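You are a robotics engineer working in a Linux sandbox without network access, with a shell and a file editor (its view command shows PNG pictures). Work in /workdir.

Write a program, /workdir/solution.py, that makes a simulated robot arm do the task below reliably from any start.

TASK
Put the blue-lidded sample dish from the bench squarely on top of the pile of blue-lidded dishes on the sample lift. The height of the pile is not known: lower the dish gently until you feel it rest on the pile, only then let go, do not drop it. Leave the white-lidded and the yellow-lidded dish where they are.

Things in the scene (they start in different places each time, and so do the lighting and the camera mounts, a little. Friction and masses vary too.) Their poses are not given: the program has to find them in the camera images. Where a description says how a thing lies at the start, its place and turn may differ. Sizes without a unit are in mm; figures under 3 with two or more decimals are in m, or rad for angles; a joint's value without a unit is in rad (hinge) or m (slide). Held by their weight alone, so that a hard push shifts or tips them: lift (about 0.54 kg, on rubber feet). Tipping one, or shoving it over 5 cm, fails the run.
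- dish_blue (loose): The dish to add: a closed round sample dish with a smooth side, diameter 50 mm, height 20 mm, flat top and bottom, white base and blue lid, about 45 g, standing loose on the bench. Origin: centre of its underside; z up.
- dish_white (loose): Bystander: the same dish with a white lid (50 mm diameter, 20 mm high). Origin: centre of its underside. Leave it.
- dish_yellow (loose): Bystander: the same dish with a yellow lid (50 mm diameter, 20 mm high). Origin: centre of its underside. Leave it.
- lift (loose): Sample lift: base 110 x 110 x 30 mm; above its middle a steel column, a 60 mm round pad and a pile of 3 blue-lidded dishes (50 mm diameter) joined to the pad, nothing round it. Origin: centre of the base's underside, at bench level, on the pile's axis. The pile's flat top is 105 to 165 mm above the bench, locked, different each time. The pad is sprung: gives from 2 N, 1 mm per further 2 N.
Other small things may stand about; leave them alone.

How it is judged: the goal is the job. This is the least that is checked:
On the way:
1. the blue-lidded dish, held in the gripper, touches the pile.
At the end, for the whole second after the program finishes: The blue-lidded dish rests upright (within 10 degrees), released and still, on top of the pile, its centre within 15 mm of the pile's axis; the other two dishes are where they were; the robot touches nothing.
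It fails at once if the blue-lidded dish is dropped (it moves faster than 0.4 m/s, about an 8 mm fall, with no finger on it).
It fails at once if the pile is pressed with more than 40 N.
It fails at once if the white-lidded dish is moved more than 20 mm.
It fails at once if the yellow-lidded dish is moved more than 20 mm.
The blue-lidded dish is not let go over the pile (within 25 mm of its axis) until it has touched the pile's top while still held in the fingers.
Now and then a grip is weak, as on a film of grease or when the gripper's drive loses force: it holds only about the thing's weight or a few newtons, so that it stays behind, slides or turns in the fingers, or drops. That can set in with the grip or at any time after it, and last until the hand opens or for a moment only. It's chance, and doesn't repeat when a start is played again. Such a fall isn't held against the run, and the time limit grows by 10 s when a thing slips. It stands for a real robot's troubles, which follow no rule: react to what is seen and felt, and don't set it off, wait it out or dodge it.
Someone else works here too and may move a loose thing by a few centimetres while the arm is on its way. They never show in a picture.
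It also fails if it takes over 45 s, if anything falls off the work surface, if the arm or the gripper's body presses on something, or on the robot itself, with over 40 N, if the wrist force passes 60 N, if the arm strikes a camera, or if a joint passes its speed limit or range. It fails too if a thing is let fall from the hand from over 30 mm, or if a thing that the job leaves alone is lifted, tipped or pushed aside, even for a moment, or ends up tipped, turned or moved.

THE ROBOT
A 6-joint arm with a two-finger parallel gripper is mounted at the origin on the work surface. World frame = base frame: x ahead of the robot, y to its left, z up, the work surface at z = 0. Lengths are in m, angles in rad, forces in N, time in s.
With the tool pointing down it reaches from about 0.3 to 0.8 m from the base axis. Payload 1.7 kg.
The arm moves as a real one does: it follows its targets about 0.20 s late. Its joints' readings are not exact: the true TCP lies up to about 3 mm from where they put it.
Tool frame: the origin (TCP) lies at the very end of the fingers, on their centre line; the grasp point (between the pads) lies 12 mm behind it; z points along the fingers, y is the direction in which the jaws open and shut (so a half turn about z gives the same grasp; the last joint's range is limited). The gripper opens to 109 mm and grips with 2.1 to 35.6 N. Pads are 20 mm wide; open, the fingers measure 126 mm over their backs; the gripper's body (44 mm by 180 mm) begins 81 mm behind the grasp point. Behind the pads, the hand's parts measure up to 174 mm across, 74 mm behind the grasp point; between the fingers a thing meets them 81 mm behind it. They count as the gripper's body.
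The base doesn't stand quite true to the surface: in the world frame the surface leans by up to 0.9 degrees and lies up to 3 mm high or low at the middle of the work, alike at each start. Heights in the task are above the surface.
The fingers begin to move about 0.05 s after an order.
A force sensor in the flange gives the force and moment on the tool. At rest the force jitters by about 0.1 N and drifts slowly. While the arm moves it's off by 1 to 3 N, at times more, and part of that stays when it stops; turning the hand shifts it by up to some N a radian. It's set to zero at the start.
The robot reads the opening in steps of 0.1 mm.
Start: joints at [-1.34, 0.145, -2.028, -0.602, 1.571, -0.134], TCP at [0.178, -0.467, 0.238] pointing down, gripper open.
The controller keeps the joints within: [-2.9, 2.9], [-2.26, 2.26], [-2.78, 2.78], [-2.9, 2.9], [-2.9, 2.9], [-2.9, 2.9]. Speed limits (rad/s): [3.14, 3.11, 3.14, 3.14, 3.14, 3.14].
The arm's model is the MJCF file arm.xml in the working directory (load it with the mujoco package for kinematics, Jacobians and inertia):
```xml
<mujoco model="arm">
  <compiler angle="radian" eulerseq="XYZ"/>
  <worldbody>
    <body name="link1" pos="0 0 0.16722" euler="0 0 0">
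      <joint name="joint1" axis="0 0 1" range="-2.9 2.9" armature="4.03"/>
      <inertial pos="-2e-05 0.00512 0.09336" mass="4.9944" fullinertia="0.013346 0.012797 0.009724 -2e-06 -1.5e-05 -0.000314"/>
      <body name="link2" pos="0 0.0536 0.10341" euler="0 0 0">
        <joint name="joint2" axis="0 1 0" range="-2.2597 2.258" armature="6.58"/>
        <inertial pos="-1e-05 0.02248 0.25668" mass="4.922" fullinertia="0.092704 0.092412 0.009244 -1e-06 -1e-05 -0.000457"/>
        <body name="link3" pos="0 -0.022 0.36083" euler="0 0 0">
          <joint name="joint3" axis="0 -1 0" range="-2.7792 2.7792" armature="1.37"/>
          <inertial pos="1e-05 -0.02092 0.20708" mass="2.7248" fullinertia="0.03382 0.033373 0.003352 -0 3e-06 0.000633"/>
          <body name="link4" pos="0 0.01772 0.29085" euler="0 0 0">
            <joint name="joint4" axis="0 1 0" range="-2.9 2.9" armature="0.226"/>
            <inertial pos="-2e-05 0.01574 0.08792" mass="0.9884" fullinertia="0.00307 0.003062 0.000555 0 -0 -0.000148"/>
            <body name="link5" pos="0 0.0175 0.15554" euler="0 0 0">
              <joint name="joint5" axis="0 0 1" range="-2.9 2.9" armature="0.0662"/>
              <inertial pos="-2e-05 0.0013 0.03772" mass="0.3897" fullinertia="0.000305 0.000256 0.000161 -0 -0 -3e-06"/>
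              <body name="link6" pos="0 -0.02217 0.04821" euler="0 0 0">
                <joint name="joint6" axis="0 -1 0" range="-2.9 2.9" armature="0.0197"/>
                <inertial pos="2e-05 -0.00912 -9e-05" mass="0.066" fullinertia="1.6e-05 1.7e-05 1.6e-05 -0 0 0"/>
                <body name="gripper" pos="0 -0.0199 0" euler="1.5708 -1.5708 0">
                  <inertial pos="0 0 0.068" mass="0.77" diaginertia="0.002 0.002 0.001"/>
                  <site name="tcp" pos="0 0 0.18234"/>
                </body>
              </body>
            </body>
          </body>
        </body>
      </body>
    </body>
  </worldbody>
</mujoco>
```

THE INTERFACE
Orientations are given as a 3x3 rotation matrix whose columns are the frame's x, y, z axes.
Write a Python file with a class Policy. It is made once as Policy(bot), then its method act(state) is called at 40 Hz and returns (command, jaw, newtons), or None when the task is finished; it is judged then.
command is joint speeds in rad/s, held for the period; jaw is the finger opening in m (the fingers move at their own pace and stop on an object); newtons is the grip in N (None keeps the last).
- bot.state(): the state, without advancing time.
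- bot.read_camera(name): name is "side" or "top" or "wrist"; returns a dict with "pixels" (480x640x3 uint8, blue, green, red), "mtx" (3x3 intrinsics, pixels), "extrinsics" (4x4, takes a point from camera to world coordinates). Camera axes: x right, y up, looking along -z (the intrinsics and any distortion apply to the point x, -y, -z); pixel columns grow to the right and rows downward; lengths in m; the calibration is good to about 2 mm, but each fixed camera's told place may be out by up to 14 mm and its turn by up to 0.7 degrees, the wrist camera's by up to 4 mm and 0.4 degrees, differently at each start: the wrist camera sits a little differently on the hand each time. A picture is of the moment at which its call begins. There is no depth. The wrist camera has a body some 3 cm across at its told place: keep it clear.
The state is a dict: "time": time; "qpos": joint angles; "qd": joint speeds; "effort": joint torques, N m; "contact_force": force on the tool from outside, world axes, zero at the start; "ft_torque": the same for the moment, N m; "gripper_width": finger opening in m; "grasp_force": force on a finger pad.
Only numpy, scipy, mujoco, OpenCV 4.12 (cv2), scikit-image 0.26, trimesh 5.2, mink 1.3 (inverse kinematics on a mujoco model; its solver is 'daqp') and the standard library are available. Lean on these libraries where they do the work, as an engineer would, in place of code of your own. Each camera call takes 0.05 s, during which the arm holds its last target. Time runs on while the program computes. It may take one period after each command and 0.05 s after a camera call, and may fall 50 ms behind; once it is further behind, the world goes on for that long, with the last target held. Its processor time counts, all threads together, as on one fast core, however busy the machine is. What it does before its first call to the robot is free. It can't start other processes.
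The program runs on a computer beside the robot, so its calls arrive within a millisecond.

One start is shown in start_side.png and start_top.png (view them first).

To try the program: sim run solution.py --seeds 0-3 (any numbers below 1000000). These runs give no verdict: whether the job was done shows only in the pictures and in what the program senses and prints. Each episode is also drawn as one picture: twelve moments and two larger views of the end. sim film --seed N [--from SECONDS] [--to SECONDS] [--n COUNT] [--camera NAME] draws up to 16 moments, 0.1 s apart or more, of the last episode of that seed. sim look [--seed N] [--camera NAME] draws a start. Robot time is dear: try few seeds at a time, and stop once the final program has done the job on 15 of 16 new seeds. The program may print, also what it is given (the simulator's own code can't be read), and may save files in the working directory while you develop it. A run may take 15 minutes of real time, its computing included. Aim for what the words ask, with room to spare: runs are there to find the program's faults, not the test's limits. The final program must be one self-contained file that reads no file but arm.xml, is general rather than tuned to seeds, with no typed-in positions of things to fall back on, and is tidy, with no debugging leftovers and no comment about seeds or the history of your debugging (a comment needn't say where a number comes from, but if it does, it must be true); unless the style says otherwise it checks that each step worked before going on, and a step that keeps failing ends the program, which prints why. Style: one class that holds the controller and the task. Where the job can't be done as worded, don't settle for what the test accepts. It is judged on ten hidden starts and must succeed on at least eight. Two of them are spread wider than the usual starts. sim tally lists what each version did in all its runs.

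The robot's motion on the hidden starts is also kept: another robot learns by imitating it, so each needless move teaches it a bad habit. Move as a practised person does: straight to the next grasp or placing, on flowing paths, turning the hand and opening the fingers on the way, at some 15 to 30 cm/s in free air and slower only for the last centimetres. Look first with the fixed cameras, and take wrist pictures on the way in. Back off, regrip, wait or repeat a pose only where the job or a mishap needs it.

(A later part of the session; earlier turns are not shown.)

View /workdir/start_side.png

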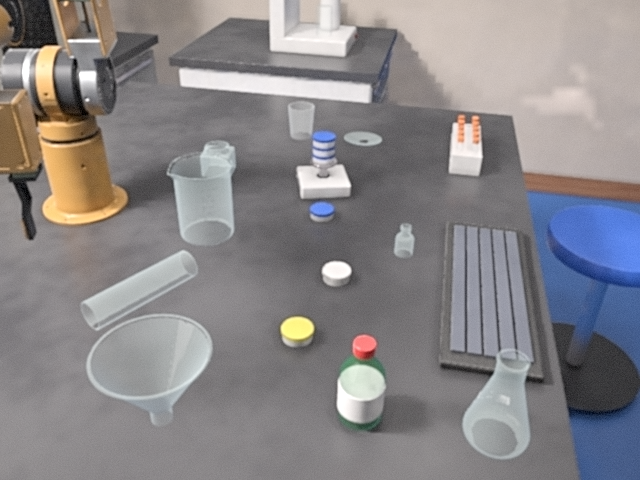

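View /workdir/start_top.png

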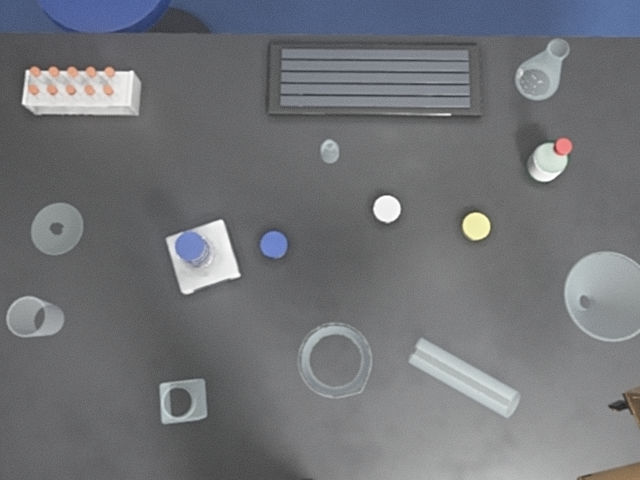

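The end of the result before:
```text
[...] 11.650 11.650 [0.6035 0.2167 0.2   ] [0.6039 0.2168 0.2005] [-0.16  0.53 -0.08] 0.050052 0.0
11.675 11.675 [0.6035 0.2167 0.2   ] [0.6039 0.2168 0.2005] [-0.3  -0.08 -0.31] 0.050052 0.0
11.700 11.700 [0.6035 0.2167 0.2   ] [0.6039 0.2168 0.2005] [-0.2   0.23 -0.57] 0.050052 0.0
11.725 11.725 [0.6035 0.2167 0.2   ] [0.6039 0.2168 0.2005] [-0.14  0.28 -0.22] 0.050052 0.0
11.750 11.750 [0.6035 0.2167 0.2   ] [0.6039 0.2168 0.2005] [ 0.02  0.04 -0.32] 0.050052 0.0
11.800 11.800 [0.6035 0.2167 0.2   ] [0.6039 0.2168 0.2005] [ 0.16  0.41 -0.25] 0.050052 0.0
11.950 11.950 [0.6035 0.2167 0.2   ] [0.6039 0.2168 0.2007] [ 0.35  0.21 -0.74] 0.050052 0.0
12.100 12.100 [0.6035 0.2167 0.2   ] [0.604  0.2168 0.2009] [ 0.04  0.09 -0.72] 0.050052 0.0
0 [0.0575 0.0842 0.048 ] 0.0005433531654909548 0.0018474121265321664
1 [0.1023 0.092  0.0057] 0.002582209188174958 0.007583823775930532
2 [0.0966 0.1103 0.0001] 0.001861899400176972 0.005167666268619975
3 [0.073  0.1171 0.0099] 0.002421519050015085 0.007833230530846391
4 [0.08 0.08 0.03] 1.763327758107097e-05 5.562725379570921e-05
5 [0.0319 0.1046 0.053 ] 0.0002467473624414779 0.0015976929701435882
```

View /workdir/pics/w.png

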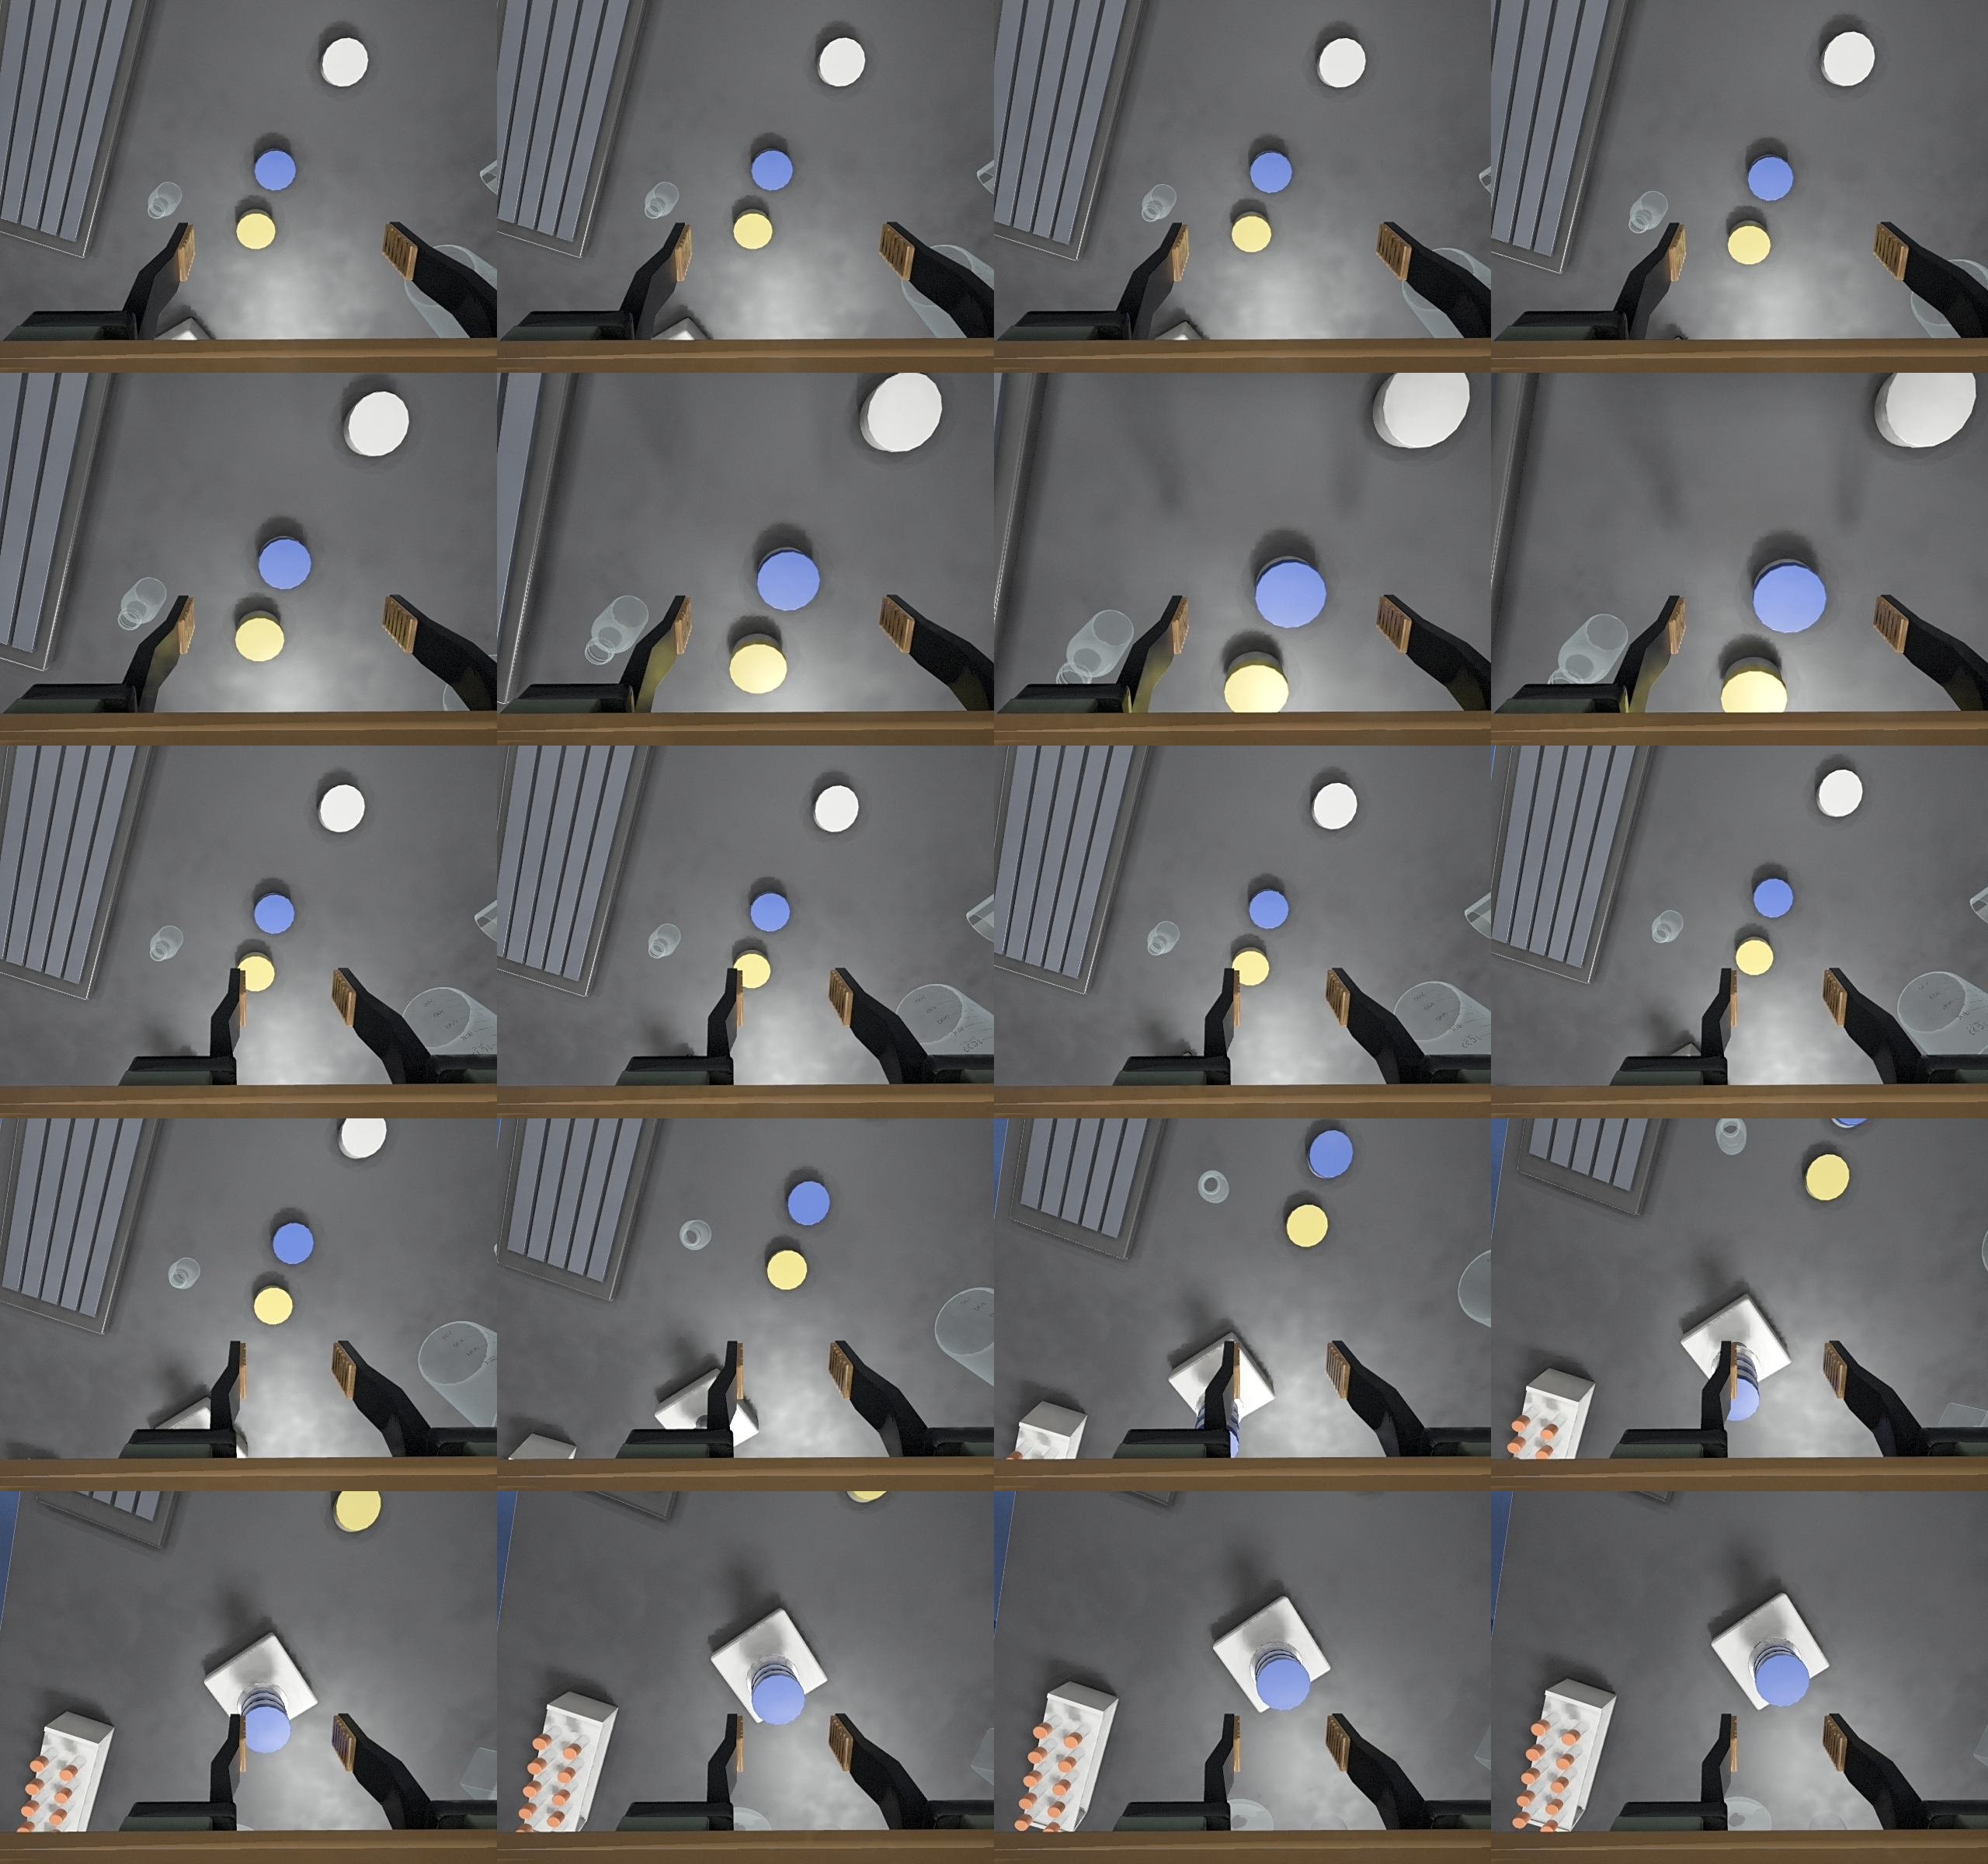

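```bash
cd /workdir; cat > solution.py <<'E'
"""Put the blue-lidded dish on the pile on the sample lift.

The fixed cameras find the dish and the pile, the wrist camera follows both on
the way in, and the dish is let go only once it is felt to rest on the pile.
"""
import cv2
import mink
import mujoco
import numpy as np
from scipy.optimize import least_squares
from scipy.spatial.transform import Rotation

PERIOD = 0.025
LOOK_PERIOD = 0.2            # between wrist pictures on the move
JOINT_SPEED = 2.4

RADIUS = 0.025               # of a dish
HEIGHT = 0.020
PILE_TOP = (0.105, 0.165)
LIFT_RADIUS = 0.078          # to the corners of its base

JAW_OPEN = 0.078
GRIP = 18.0
TIP_HEIGHT = 0.006           # fingertips above the underside of the gripped dish

# Limits for the hand's pose: x, y, z, yaw, pitch.
SPEED = 0.30
ACCEL = 0.7
TURN_SPEED = 1.9
TURN_ACCEL = 5.0
TOUCH_SPEED = 0.015
TOUCH_GAP = 0.008            # the slow descent begins this far above the pile
TOUCH_FORCE = 2.8

ANGLES = np.linspace(0, 2 * np.pi, 72, endpoint=False)
RING = np.column_stack([np.cos(ANGLES), np.sin(ANGLES), np.zeros_like(ANGLES)])
UP = np.array([0.0, 0.0, 1.0])
DOWNWARD = np.diag([1.0, -1.0, -1.0])


class Policy:
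    """The task is a generator that yields one command per control period."""

    def __init__(self, bot):
        cv2.setNumThreads(1)
        self.bot = bot
        self.model = mujoco.MjModel.from_xml_path("arm.xml")
        self.target = mink.Configuration(self.model)
        self.measured = mink.Configuration(self.model)
        self.tcp_task = mink.FrameTask("tcp", "site", position_cost=1.0, orientation_cost=0.3)
        names = [self.model.joint(i).name for i in range(self.model.njnt)]
        self.limits = [mink.ConfigurationLimit(self.model),
                       mink.VelocityLimit(self.model, dict.fromkeys(names, JOINT_SPEED))]
        self.rng = np.random.default_rng(0)

        self.state = bot.state()
        self.target.update(self.state["qpos"])
        hand = self._hand()
        self.pose = np.r_[hand[:3, 3], np.arctan2(hand[1, 0], hand[0, 0]), 0.0]
        self.velocity = np.zeros(5)
        self.jaw = self.state["gripper_width"]
        self.last_look = -np.inf

        self.dish = None         # centre of the loose dish's lid
        self.pile = None         # centre of the pile's top
        self.pile_weight = 0.0   # of the wrist camera's estimate of the pile's height
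        self.held = None         # centre of the held dish's lid, in the tool frame
        self.others = []         # centres of the other dishes
        self.clutter = np.empty((0, 2))
        self.script = self._task()

    def act(self, state):
        self.state = state
        try:
            return next(self.script, None)
        except RuntimeError as reason:
            print(f"Stopped: {reason}")
            return None

    # ------------------------------------------------------------------ task

    def _task(self):
        self._survey()
        yield from self._pick()
        yield from self._carry()
        yield from self._lower()
        yield from self._release()

    def _pick(self):
        yaw = self._grasp_yaw()
        self.jaw = JAW_OPEN
        weight = 0.0
        while True:
            goal = np.r_[self.dish - (HEIGHT - TIP_HEIGHT) * UP, yaw, 0.0]
            if self._look_due(self.dish):
                shot = self._shoot("wrist")
                lid = self._find_lid(shot, self.dish, 0.07)
                if lid is not None:
                    self.dish, weight = self._fuse(shot, lid, self.dish[2], weight)
                    if self.pose[2] > 0.06:
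                        self._note_others(shot, self.dish, 0.14)
                        yaw = self._grasp_yaw(yaw)
            if np.linalg.norm(self._hand()[:3, 3] - goal[:3]) < 0.004:
                break
            yield self._step(self._swoop(goal, max(self.pose[2], 0.1)))
        self.jaw = 0.0
        for _ in range(40):
            yield self._step(self._swoop(goal, 0.1))
            if self.state["grasp_force"] > 0.6 * GRIP:
                break
        hand = self._hand()
        self.held = hand[:3, :3].T @ (self.dish - hand[:3, 3])

    def _carry(self):
        start = self.pose.copy()
        heading = self._heading(start)
        yaw = np.clip(start[3], heading - 0.8, heading + 0.8)
        while True:
            if self._look_due():
                shot = self._shoot("wrist")
                self._see_held(shot)
                self._see_pile(shot)
            goal = self._place_pose(yaw)
            doubt = 0.0 if self.pile_weight else 0.02
            clear = goal[2] + doubt
            distance = np.linalg.norm(goal[:2] - self.pose[:2])
            if distance < 0.003 and self.pose[2] < goal[2] + TOUCH_GAP + 0.002:
                return
            goal[2] += TOUCH_GAP + doubt
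            velocity = self._swoop(goal, clear + 0.045)
            free = np.clip((self.pose[2] - start[2] - 0.012) / 0.07, 0, 1)
            if self.pose[2] < clear:
                allowed = max(distance - 0.075, 0) / ((clear - self.pose[2]) / 0.2 + 0.05)
                free = min(free, allowed / SPEED)
            velocity[[0, 1, 3]] *= free
            yield self._step(velocity)

    def _lower(self):
        forces = []
        while True:
            if self._look_due():
                self._see_held(self._shoot("wrist"))
            goal = self._place_pose(self.pose[3])
            gap = self._hand()[2, 3] - goal[2]
            forces.append(self.state["contact_force"][2])
            if len(forces) > 12 and np.mean(forces[-2:]) - np.median(forces[-20:-4]) > TOUCH_FORCE:
                break
            if gap < -0.012:
                raise RuntimeError("no touch")
            yield self._step(np.r_[0, 0, -TOUCH_SPEED, 0, 0])
        self.velocity[:] = 0
        self.pose[2] = self._hand()[2, 3] - 0.001
        for _ in range(8):
            yield self._step(np.zeros(5))

    def _release(self):
        self.jaw = JAW_OPEN
        while self.state["gripper_width"] < 0.062:
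            yield self._step(np.zeros(5))
        goal = self.pose + np.r_[0.06 * UP, 0, 0]
        while self._hand()[2, 3] < goal[2] - 0.003:
            yield self._step(self._towards(goal))
        self._shoot("wrist")
        self._shoot("side")

    # -------------------------------------------------------------- planning

    def _heading(self, point):
        """Yaw at which the wrist camera leads on the way from point to the pile."""
        facing = np.arctan2(point[1], point[0])
        heading = np.arctan2(self.pile[1] - point[1], self.pile[0] - point[0])
        return facing + (heading - facing + np.pi) % (2 * np.pi) - np.pi

    def _grasp_yaw(self, chosen=None):
        """Yaw that keeps fingers and gripper body clear of the dish's neighbours."""
        yaws = np.arctan2(self.dish[1], self.dish[0]) + np.linspace(-2.5, 2.5, 101)

        def crowding(points, half_x, half_y, margin):
            offset = np.reshape(points, (-1, 2)) - self.dish[:2]
            x = np.outer(np.cos(yaws), offset[:, 0]) + np.outer(np.sin(yaws), offset[:, 1])
            y = np.outer(np.sin(yaws), offset[:, 0]) - np.outer(np.cos(yaws), offset[:, 1])
            gap = np.hypot(np.maximum(abs(x) - half_x, 0), np.maximum(abs(y) - half_y, 0))
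            return np.maximum(margin - gap.min(axis=1, initial=np.inf), 0) / 0.01

        fingers = (0.010, JAW_OPEN / 2 + 0.009)
        body = (0.022, 0.090)
        cost = (crowding(self.others, *fingers, RADIUS + 0.020) ** 2
                + crowding(self.pile[:2], *fingers, LIFT_RADIUS + 0.010) ** 2
                + crowding(self.pile[:2], *body, RADIUS + 0.035) ** 2
                + 0.15 * crowding(self.clutter, *body, 0.035) ** 2
                + 0.2 * (yaws - self._heading(self.dish)) ** 2
                + 0.1 * abs(yaws - self.pose[3]))
        best = np.argmin(cost)
        if chosen is not None and np.interp(chosen, yaws, cost) < cost[best] + 0.7:
            return chosen
        return yaws[best]

    def _place_pose(self, yaw):
        """Pose of the hand at which the held dish stands on the pile."""
        return np.r_[self.pile + HEIGHT * UP - self._turn(yaw, 0.0) @ self.held, yaw, 0.0]

    # ---------------------------------------------------------------- motion

    @staticmethod
    def _turn(yaw, pitch):
        return Rotation.from_euler("ZY", [yaw, pitch]).as_matrix() @ DOWNWARD

    def _hand(self):
        self.measured.update(self.state["qpos"])
        return self.measured.get_transform_frame_to_world("tcp", "site").as_matrix()

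    def _towards(self, goal):
        """Velocity that brings the target pose to rest at goal."""
        def braking(error, speed, accel):
            distance = np.linalg.norm(error)
            soft = accel / 10
            return error / (distance + 1e-9) * min(speed, np.sqrt(2 * accel * distance + soft ** 2) - soft)

        error = goal - self.pose
        return np.r_[braking(error[:2], SPEED, ACCEL), braking(error[2:3], 0.8 * SPEED, ACCEL),
                     braking(error[3:], TURN_SPEED, TURN_ACCEL)]

    def _swoop(self, goal, cruise):
        """Velocity along a path that curves down from height cruise and meets goal from above."""
        miss = np.linalg.norm(goal[:2] - self.pose[:2]) + 0.05 * np.linalg.norm(goal[3:] - self.pose[3:])
        height = 0.035 * np.clip((miss - 0.003) / 0.008, 0, 1) + miss * (miss > 0.003)
        velocity = self._towards(np.r_[goal[:2], min(goal[2] + height, max(cruise, goal[2])), goal[3:]])
        velocity[2] = max(velocity[2], -0.03 - 2.5 * abs(self.pose[2] - goal[2]))
        return velocity

    def _step(self, velocity):
        """Advance the target pose by one period and return the command for it."""
        change = velocity - self.velocity
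        for part, accel in ((slice(0, 3), 1.6 * ACCEL), (slice(3, 5), 1.3 * TURN_ACCEL)):
            change[part] *= min(1.0, accel * PERIOD / (np.linalg.norm(change[part]) + 1e-12))
        self.velocity += change
        self.pose += self.velocity * PERIOD
        turn = mink.SO3.from_matrix(self._turn(*self.pose[3:]))
        self.tcp_task.set_target(mink.SE3.from_rotation_and_translation(turn, self.pose[:3]))
        speeds = mink.solve_ik(self.target, [self.tcp_task], PERIOD, "daqp", damping=1e-5, limits=self.limits)
        self.target.integrate_inplace(speeds, PERIOD)
        return speeds, self.jaw, GRIP

    # --------------------------------------------------------- camera geometry

    def _shoot(self, name):
        shot = self.bot.read_camera(name)
        pose = shot["extrinsics"]
        shot["eye"] = pose[:3, 3]
        shot["matrix"] = shot["mtx"] @ DOWNWARD @ pose[:3, :3].T
        shot["hand"] = self._hand()
        self.state = self.bot.state()
        self.last_look = self.state["time"]
        return shot

    def _look_due(self, point=None):
        near = point is None or np.linalg.norm(self._hand()[:2, 3] - point[:2]) < 0.2
        return near and self.state["time"] - self.last_look > LOOK_PERIOD - 0.06

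    @staticmethod
    def _project(shot, points):
        pixels = (points - shot["eye"]) @ shot["matrix"].T
        return (pixels[..., :2] / np.maximum(pixels[..., 2:], 1e-3)).astype(np.float32)

    @staticmethod
    def _at_height(shot, point, z):
        """Where the line of sight through point meets height z."""
        ray = point - shot["eye"]
        return shot["eye"] + ray * (z - shot["eye"][2]) / ray[..., 2:]

    @staticmethod
    def _plan_view(shot, image, centre, reach, cell):
        """The image redrawn on the level plane through centre, and the place of its first cell."""
        corner = centre - np.array([reach, reach, 0.0])
        warp = shot["matrix"] @ np.column_stack([[cell, 0, 0], [0, cell, 0], corner - shot["eye"]])
        size = int(2 * reach / cell) + 1
        return cv2.warpPerspective(image, warp, (size, size), flags=cv2.INTER_LINEAR | cv2.WARP_INVERSE_MAP), corner

    @staticmethod
    def _is_blue(pixels):
        blue, green, red = np.moveaxis(pixels.astype(np.float32), -1, 0)
        return (blue - red > 0.17 * blue + 8) & (blue - green > 0.1 * blue)

    # ---------------------------------------------------------------- vision

    def _lid_rays(self, shot):
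        """Lines of sight to the solid blue patches that could be lids."""
        mask = self._is_blue(cv2.blur(shot["pixels"], (2, 2))).astype(np.uint8)
        mask = cv2.morphologyEx(mask, cv2.MORPH_OPEN, np.ones((7, 7), np.uint8))
        _, _, stats, centres = cv2.connectedComponentsWithStats(mask)
        rays = []
        for (_, _, width, _, area), centre in zip(stats[1:], centres[1:]):
            if 100 < area < 2500:
                ray = np.linalg.solve(shot["matrix"], [*centre, 1.0])
                rays.append((ray, width / shot["mtx"][0, 0]))
        return rays

    def _survey(self):
        """Find the pile, the dish and what stands about with the fixed cameras."""
        top, side = self._shoot("top"), self._shoot("side")
        top_rays, side_rays = self._lid_rays(top), self._lid_rays(side)
        piles = []
        for index, (ray, size) in enumerate(top_rays):
            for other, other_size in side_rays:
                pair = np.column_stack([ray, -other])
                depths = np.linalg.lstsq(pair, side["eye"] - top["eye"], rcond=None)[0]
                miss = np.linalg.norm(pair @ depths - side["eye"] + top["eye"])
                point = top["eye"] + depths[0] * ray
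                sized = np.all(abs(depths * [size, other_size] - 2 * RADIUS) < 0.018)
                if sized and miss < 0.045 and PILE_TOP[0] - 0.04 < point[2] < PILE_TOP[1] + 0.04:
                    piles.append((miss, index, point))
        if not piles:
            raise RuntimeError("the fixed cameras do not show the pile")
        _, index, point = min(piles, key=lambda pile: pile[0])
        self.pile = self._at_height(top, point, np.clip(point[2], *PILE_TOP))
        del top_rays[index]
        lids = [self._find_lid(top, self._at_height(top, top["eye"] + ray, HEIGHT), 0.01) for ray, _ in top_rays]
        lids = [lid for lid in lids if lid is not None and lid["share"] > 0.5]
        if not lids:
            raise RuntimeError("the top camera does not show the blue-lidded dish")
        self.dish = self._at_height(top, max(lids, key=lambda lid: lid["share"])["centre"], HEIGHT)
        self._note_others(top, self.dish, 0.3)
        self._note_clutter(top)

    def _note_others(self, shot, centre, reach):
        """Update the places of the white-lidded and yellow-lidded dishes around centre."""
        cell = 0.002
        view, corner = self._plan_view(shot, shot["pixels"], np.r_[centre[:2], HEIGHT], reach, cell)
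        circles = cv2.HoughCircles(cv2.GaussianBlur(view[..., 2], (3, 3), 0), cv2.HOUGH_GRADIENT_ALT, 1, 15,
                                   param1=150, param2=0.75, minRadius=10, maxRadius=15)
        for column, row, _ in [] if circles is None else circles[0]:
            place = corner[:2] + cell * np.array([column, row])
            colour = view[int(row), int(column)]
            if colour[2] > 150 and not self._is_blue(colour):
                self.others = [other for other in self.others if np.linalg.norm(other - place) > 0.045] + [place]

    def _note_clutter(self, top):
        """Take sharp outlines near the dish, other than dishes and lift, for things of unknown height."""
        cell = 0.002
        view, corner = self._plan_view(top, top["pixels"], self.dish + 0.03 * UP, 0.2, cell)
        rows, columns = np.nonzero(cv2.Canny(cv2.GaussianBlur(view[..., 1], (0, 0), 1.0), 25, 55))
        points = corner[:2] + cell * np.column_stack([columns, rows])
        known = [(self.pile[:2], LIFT_RADIUS + 0.025)] + [(p, RADIUS + 0.02) for p in [self.dish[:2], *self.others]]
        for place, radius in known:
            points = points[np.linalg.norm(points - place, axis=1) > radius]
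        self.clutter = points[::3]

    def _find_lid(self, shot, guess, reach, visible=None):
        """Find a level blue lid within reach of guess, in the visible part of the picture."""
        cell = 0.0015
        if visible is None:
            visible = np.ones(shot["pixels"].shape[:2], np.uint8)
        span = reach + 1.2 * RADIUS
        view, corner = self._plan_view(shot, shot["pixels"], guess, span, cell)
        seen = self._plan_view(shot, visible, guess, span, cell)[0]
        blue = cv2.morphologyEx(self._is_blue(view) * seen, cv2.MORPH_OPEN, np.ones((3, 3), np.uint8))
        if not blue.any():
            return None
        half = int(1.2 * RADIUS / cell)
        radii = np.hypot(*np.mgrid[-half:half + 1, -half:half + 1]) * cell
        disc = np.select([radii < RADIUS, radii < 1.2 * RADIUS], [1.0, -0.3]).astype(np.float32)
        score = cv2.matchTemplate((1.4 * blue - 0.4 * seen).astype(np.float32), disc, cv2.TM_CCORR)
        column, row = cv2.minMaxLoc(score)[3]
        centre = corner + cell * np.array([column + half, row + half, 0])
        return self._fit_lid(shot, centre, self._rim(shot, centre, np.eye(3), visible))

    def _rim(self, shot, centre, axes, visible):
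        """Points where the lid's colour ends, along spokes from centre in the plane of the first two axes."""
        pixel = np.linalg.norm(centre - shot["eye"]) / shot["mtx"][0, 0]
        radii = np.arange(0.65 * RADIUS - 3 * pixel, 1.35 * RADIUS + 3 * pixel, pixel / 2)
        spokes = RING @ axes.T
        where = self._project(shot, centre + spokes[:, None] * radii[:, None])
        colour = cv2.remap(shot["pixels"], where, None, cv2.INTER_LINEAR).astype(np.float32)
        seen = cv2.remap(visible, where, None, cv2.INTER_NEAREST) > 0
        colour = cv2.GaussianBlur(colour, (5, 1), 0)
        slope = np.linalg.norm(np.gradient(colour, axis=1), axis=2)
        inside = self._is_blue(colour) & seen & (slope < 7)
        before, here, after = slope[:, 5:-5], slope[:, 6:-4], slope[:, 7:-3]
        edge = (here > 9) & (here >= before) & (here > after) & inside[:, :-10] & seen[:, 10:]
        rows = np.flatnonzero(edge.any(axis=1))
        at = rows, edge[rows].argmax(axis=1)
        shift = 0.5 * (before[at] - after[at]) / (before[at] - 2 * here[at] + after[at])
        return centre + spokes[rows] * (radii[at[1] + 6] + shift * pixel / 2)[:, None]

    def _fit_lid(self, shot, centre, rim):
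        """Fit a circle to level rim points; its apparent size gives the lid's true height."""
        if len(rim) < 12:
            return None
        points = rim[:, :2] - centre[:2]
        pixel = np.linalg.norm(centre - shot["eye"]) / shot["mtx"][0, 0]
        terms, squares = np.column_stack([2 * points, np.ones(len(points))]), np.sum(points ** 2, axis=1)
        picks = self.rng.integers(len(points), size=(80, 3))
        fits = (np.linalg.pinv(terms[picks]) @ squares[picks][..., None])[..., 0]
        sizes = np.sqrt(abs(fits[:, 2] + np.sum(fits[:, :2] ** 2, axis=1)))
        errors = np.linalg.norm(points - fits[:, None, :2], axis=2) - sizes[:, None]
        agree = (abs(errors) < max(0.7 * pixel, 0.0005)) & (abs(sizes / RADIUS - 1) < 0.22)[:, None]
        good = agree[agree.sum(axis=1).argmax()]
        if good.sum() < 12:
            return None
        fit = np.linalg.lstsq(terms[good], squares[good], rcond=None)[0]
        size = np.sqrt(fit[2] + fit[:2] @ fit[:2])
        apparent = centre + np.r_[fit[:2], 0]
        return {"centre": shot["eye"] + (apparent - shot["eye"]) * RADIUS / size, "share": good.sum() / len(RING)}

    def _fuse(self, shot, lid, height, weight):
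        """Average a lid's height over pictures, trusting near and whole ones most; its place is the latest."""
        if lid["share"] > 0.6:
            trust = lid["share"] ** 2 / np.linalg.norm(lid["centre"] - shot["eye"]) ** 4
            weight += trust
            height += (lid["centre"][2] - height) * trust / weight
        return self._at_height(shot, lid["centre"], height), weight

    def _see_held(self, shot):
        turn, tcp = shot["hand"][:3, :3], shot["hand"][:3, 3]
        lid = self._find_lid(shot, tcp + turn @ self.held, 0.012)
        if lid is not None and lid["share"] > 0.5:
            self.held = turn.T @ (lid["centre"] - tcp)

    def _see_pile(self, shot):
        turn, tcp = shot["hand"][:3, :3], shot["hand"][:3, 3]
        if np.linalg.norm(tcp[:2] - self.pile[:2]) > 0.2 or shot["eye"][2] < self.pile[2] + 0.1:
            return
        rim = tcp + turn @ self.held + 1.05 * RADIUS * RING
        outline = cv2.convexHull(self._project(shot, np.vstack([rim, rim - HEIGHT * UP])).astype(np.int32))
        visible = cv2.fillConvexPoly(np.ones(shot["pixels"].shape[:2], np.uint8), outline, 0)
        lid = self._find_lid(shot, self.pile, 0.07, visible)
        if lid is not None and lid["share"] > 0.45:
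            self.pile, self.pile_weight = self._fuse(shot, lid, self.pile[2], self.pile_weight)
E
cat > off.py <<'E'
import pickle,numpy as np,cv2,time,solution as S
np.set_printoptions(precision=4,suppress=True,linewidth=150)
class B:
    def __init__(s,d):s.d=d
    def state(s):return s.d['state']
    def read_camera(s,n):return dict(s.d[n])
if __name__=='__main__':
  T=[]
  for i in range(12):
    d=pickle.load(open(f'd/cap{i}.pkl','rb'));p=S.Policy(B(d));t=time.process_time();p._survey();y=p._grasp_yaw()
    print(i,p.dish,p.pile,np.array(p.others).ravel(),len(p.clutter),round(np.degrees(y)),round(time.process_time()-t,3))
    sh=p._shoot('top');im=sh['pixels'].copy()
    for u in p._project(sh,np.c_[p.clutter,np.full(len(p.clutter),.05)]):cv2.circle(im,tuple(u.astype(int)),1,(0,0,255),-1)
    for o in p.others:cv2.circle(im,tuple(p._project(sh,np.r_[o,.02]).astype(int)),4,(0,155,0),-1)
    a=p._project(sh,p.dish+np.outer([-.09,.09],[np.sin(y),-np.cos(y),0])).astype(int);cv2.line(im,tuple(a[0]),tuple(a[1]),(0,255,255),2);T.append(im)
  cv2.imwrite('pics/z.png',np.vstack([np.hstack(T[r*3:r*3+3]) for r in range(4)]))
  log,pics=pickle.load(open('d/probe.pkl','rb'))
  for x in pics[2:]:
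    p.bot=B({'wrist':x,'state':x['st']});p.state=x['st'];sh=p._shoot('wrist');t=time.process_time()
    print(sh['hand'][:3,3],p._find_lid(sh,np.array([.58,-.11,.02]),.07),p._find_lid(sh,np.array([.60,.21,.14]),.07),round(time.process_time()-t,3))
    p.others=[];p._note_others(sh,np.array([.58,-.11,.02]),.14);print('     ',p.others)
E
python off.py
```

View /workdir/pics/z.png

```text
0 [ 0.5033 -0.3151  0.02  ] [0.5294 0.2813 0.105 ] [ 0.5593 -0.1771] 180 74 0.047
1 [0.478  0.0675 0.02  ] [0.4775 0.2262 0.1254] [ 0.584  -0.1765] 168 17 0.041
2 [ 0.5808 -0.1138  0.02  ] [0.5999 0.2141 0.138 ] [ 0.5528 -0.2538  0.5748 -0.0298] 239 72 0.041
3 [ 0.5796 -0.19    0.02  ] [0.5104 0.2238 0.1409] [ 0.5516 -0.274   0.5636 -0.018 ] 169 85 0.059
4 [ 0.5074 -0.0515  0.02  ] [0.62   0.1203 0.1395] [ 0.4794 -0.2855  0.5074  0.0405] 157 43 0.057
5 [ 0.4776 -0.1617  0.02  ] [0.5341 0.176  0.1157] [ 0.5936 -0.2777  0.4296 -0.0197] 103 67 0.058
6 [ 0.5324 -0.2814  0.02  ] [0.5898 0.2336 0.1554] [ 0.5764 -0.1654  0.4884  0.0026] 191 -25 0.063
7 [0.4859 0.0774 0.02  ] [0.5477 0.2533 0.144 ] [ 0.5339 -0.1766] 116 21 0.05
8 [ 0.4245 -0.2757  0.02  ] [0.4925 0.2389 0.1313] [ 0.5545 -0.3057  0.4785 -0.0377] 13 67 0.04
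Traceback (most recent call last):
  File "/workdir/off.py", line 10, in <module>
    d=pickle.load(open(f'd/cap{i}.pkl','rb'));p=S.Policy(B(d));t=time.process_time();p._survey();y=p._grasp_yaw()
                                                                                     ~~~~~~~~~^^
  File "/workdir/solution.py", line 313, in _survey
    raise RuntimeError("the fixed cameras do not show the pile")
RuntimeError: the fixed cameras do not show the pile
```

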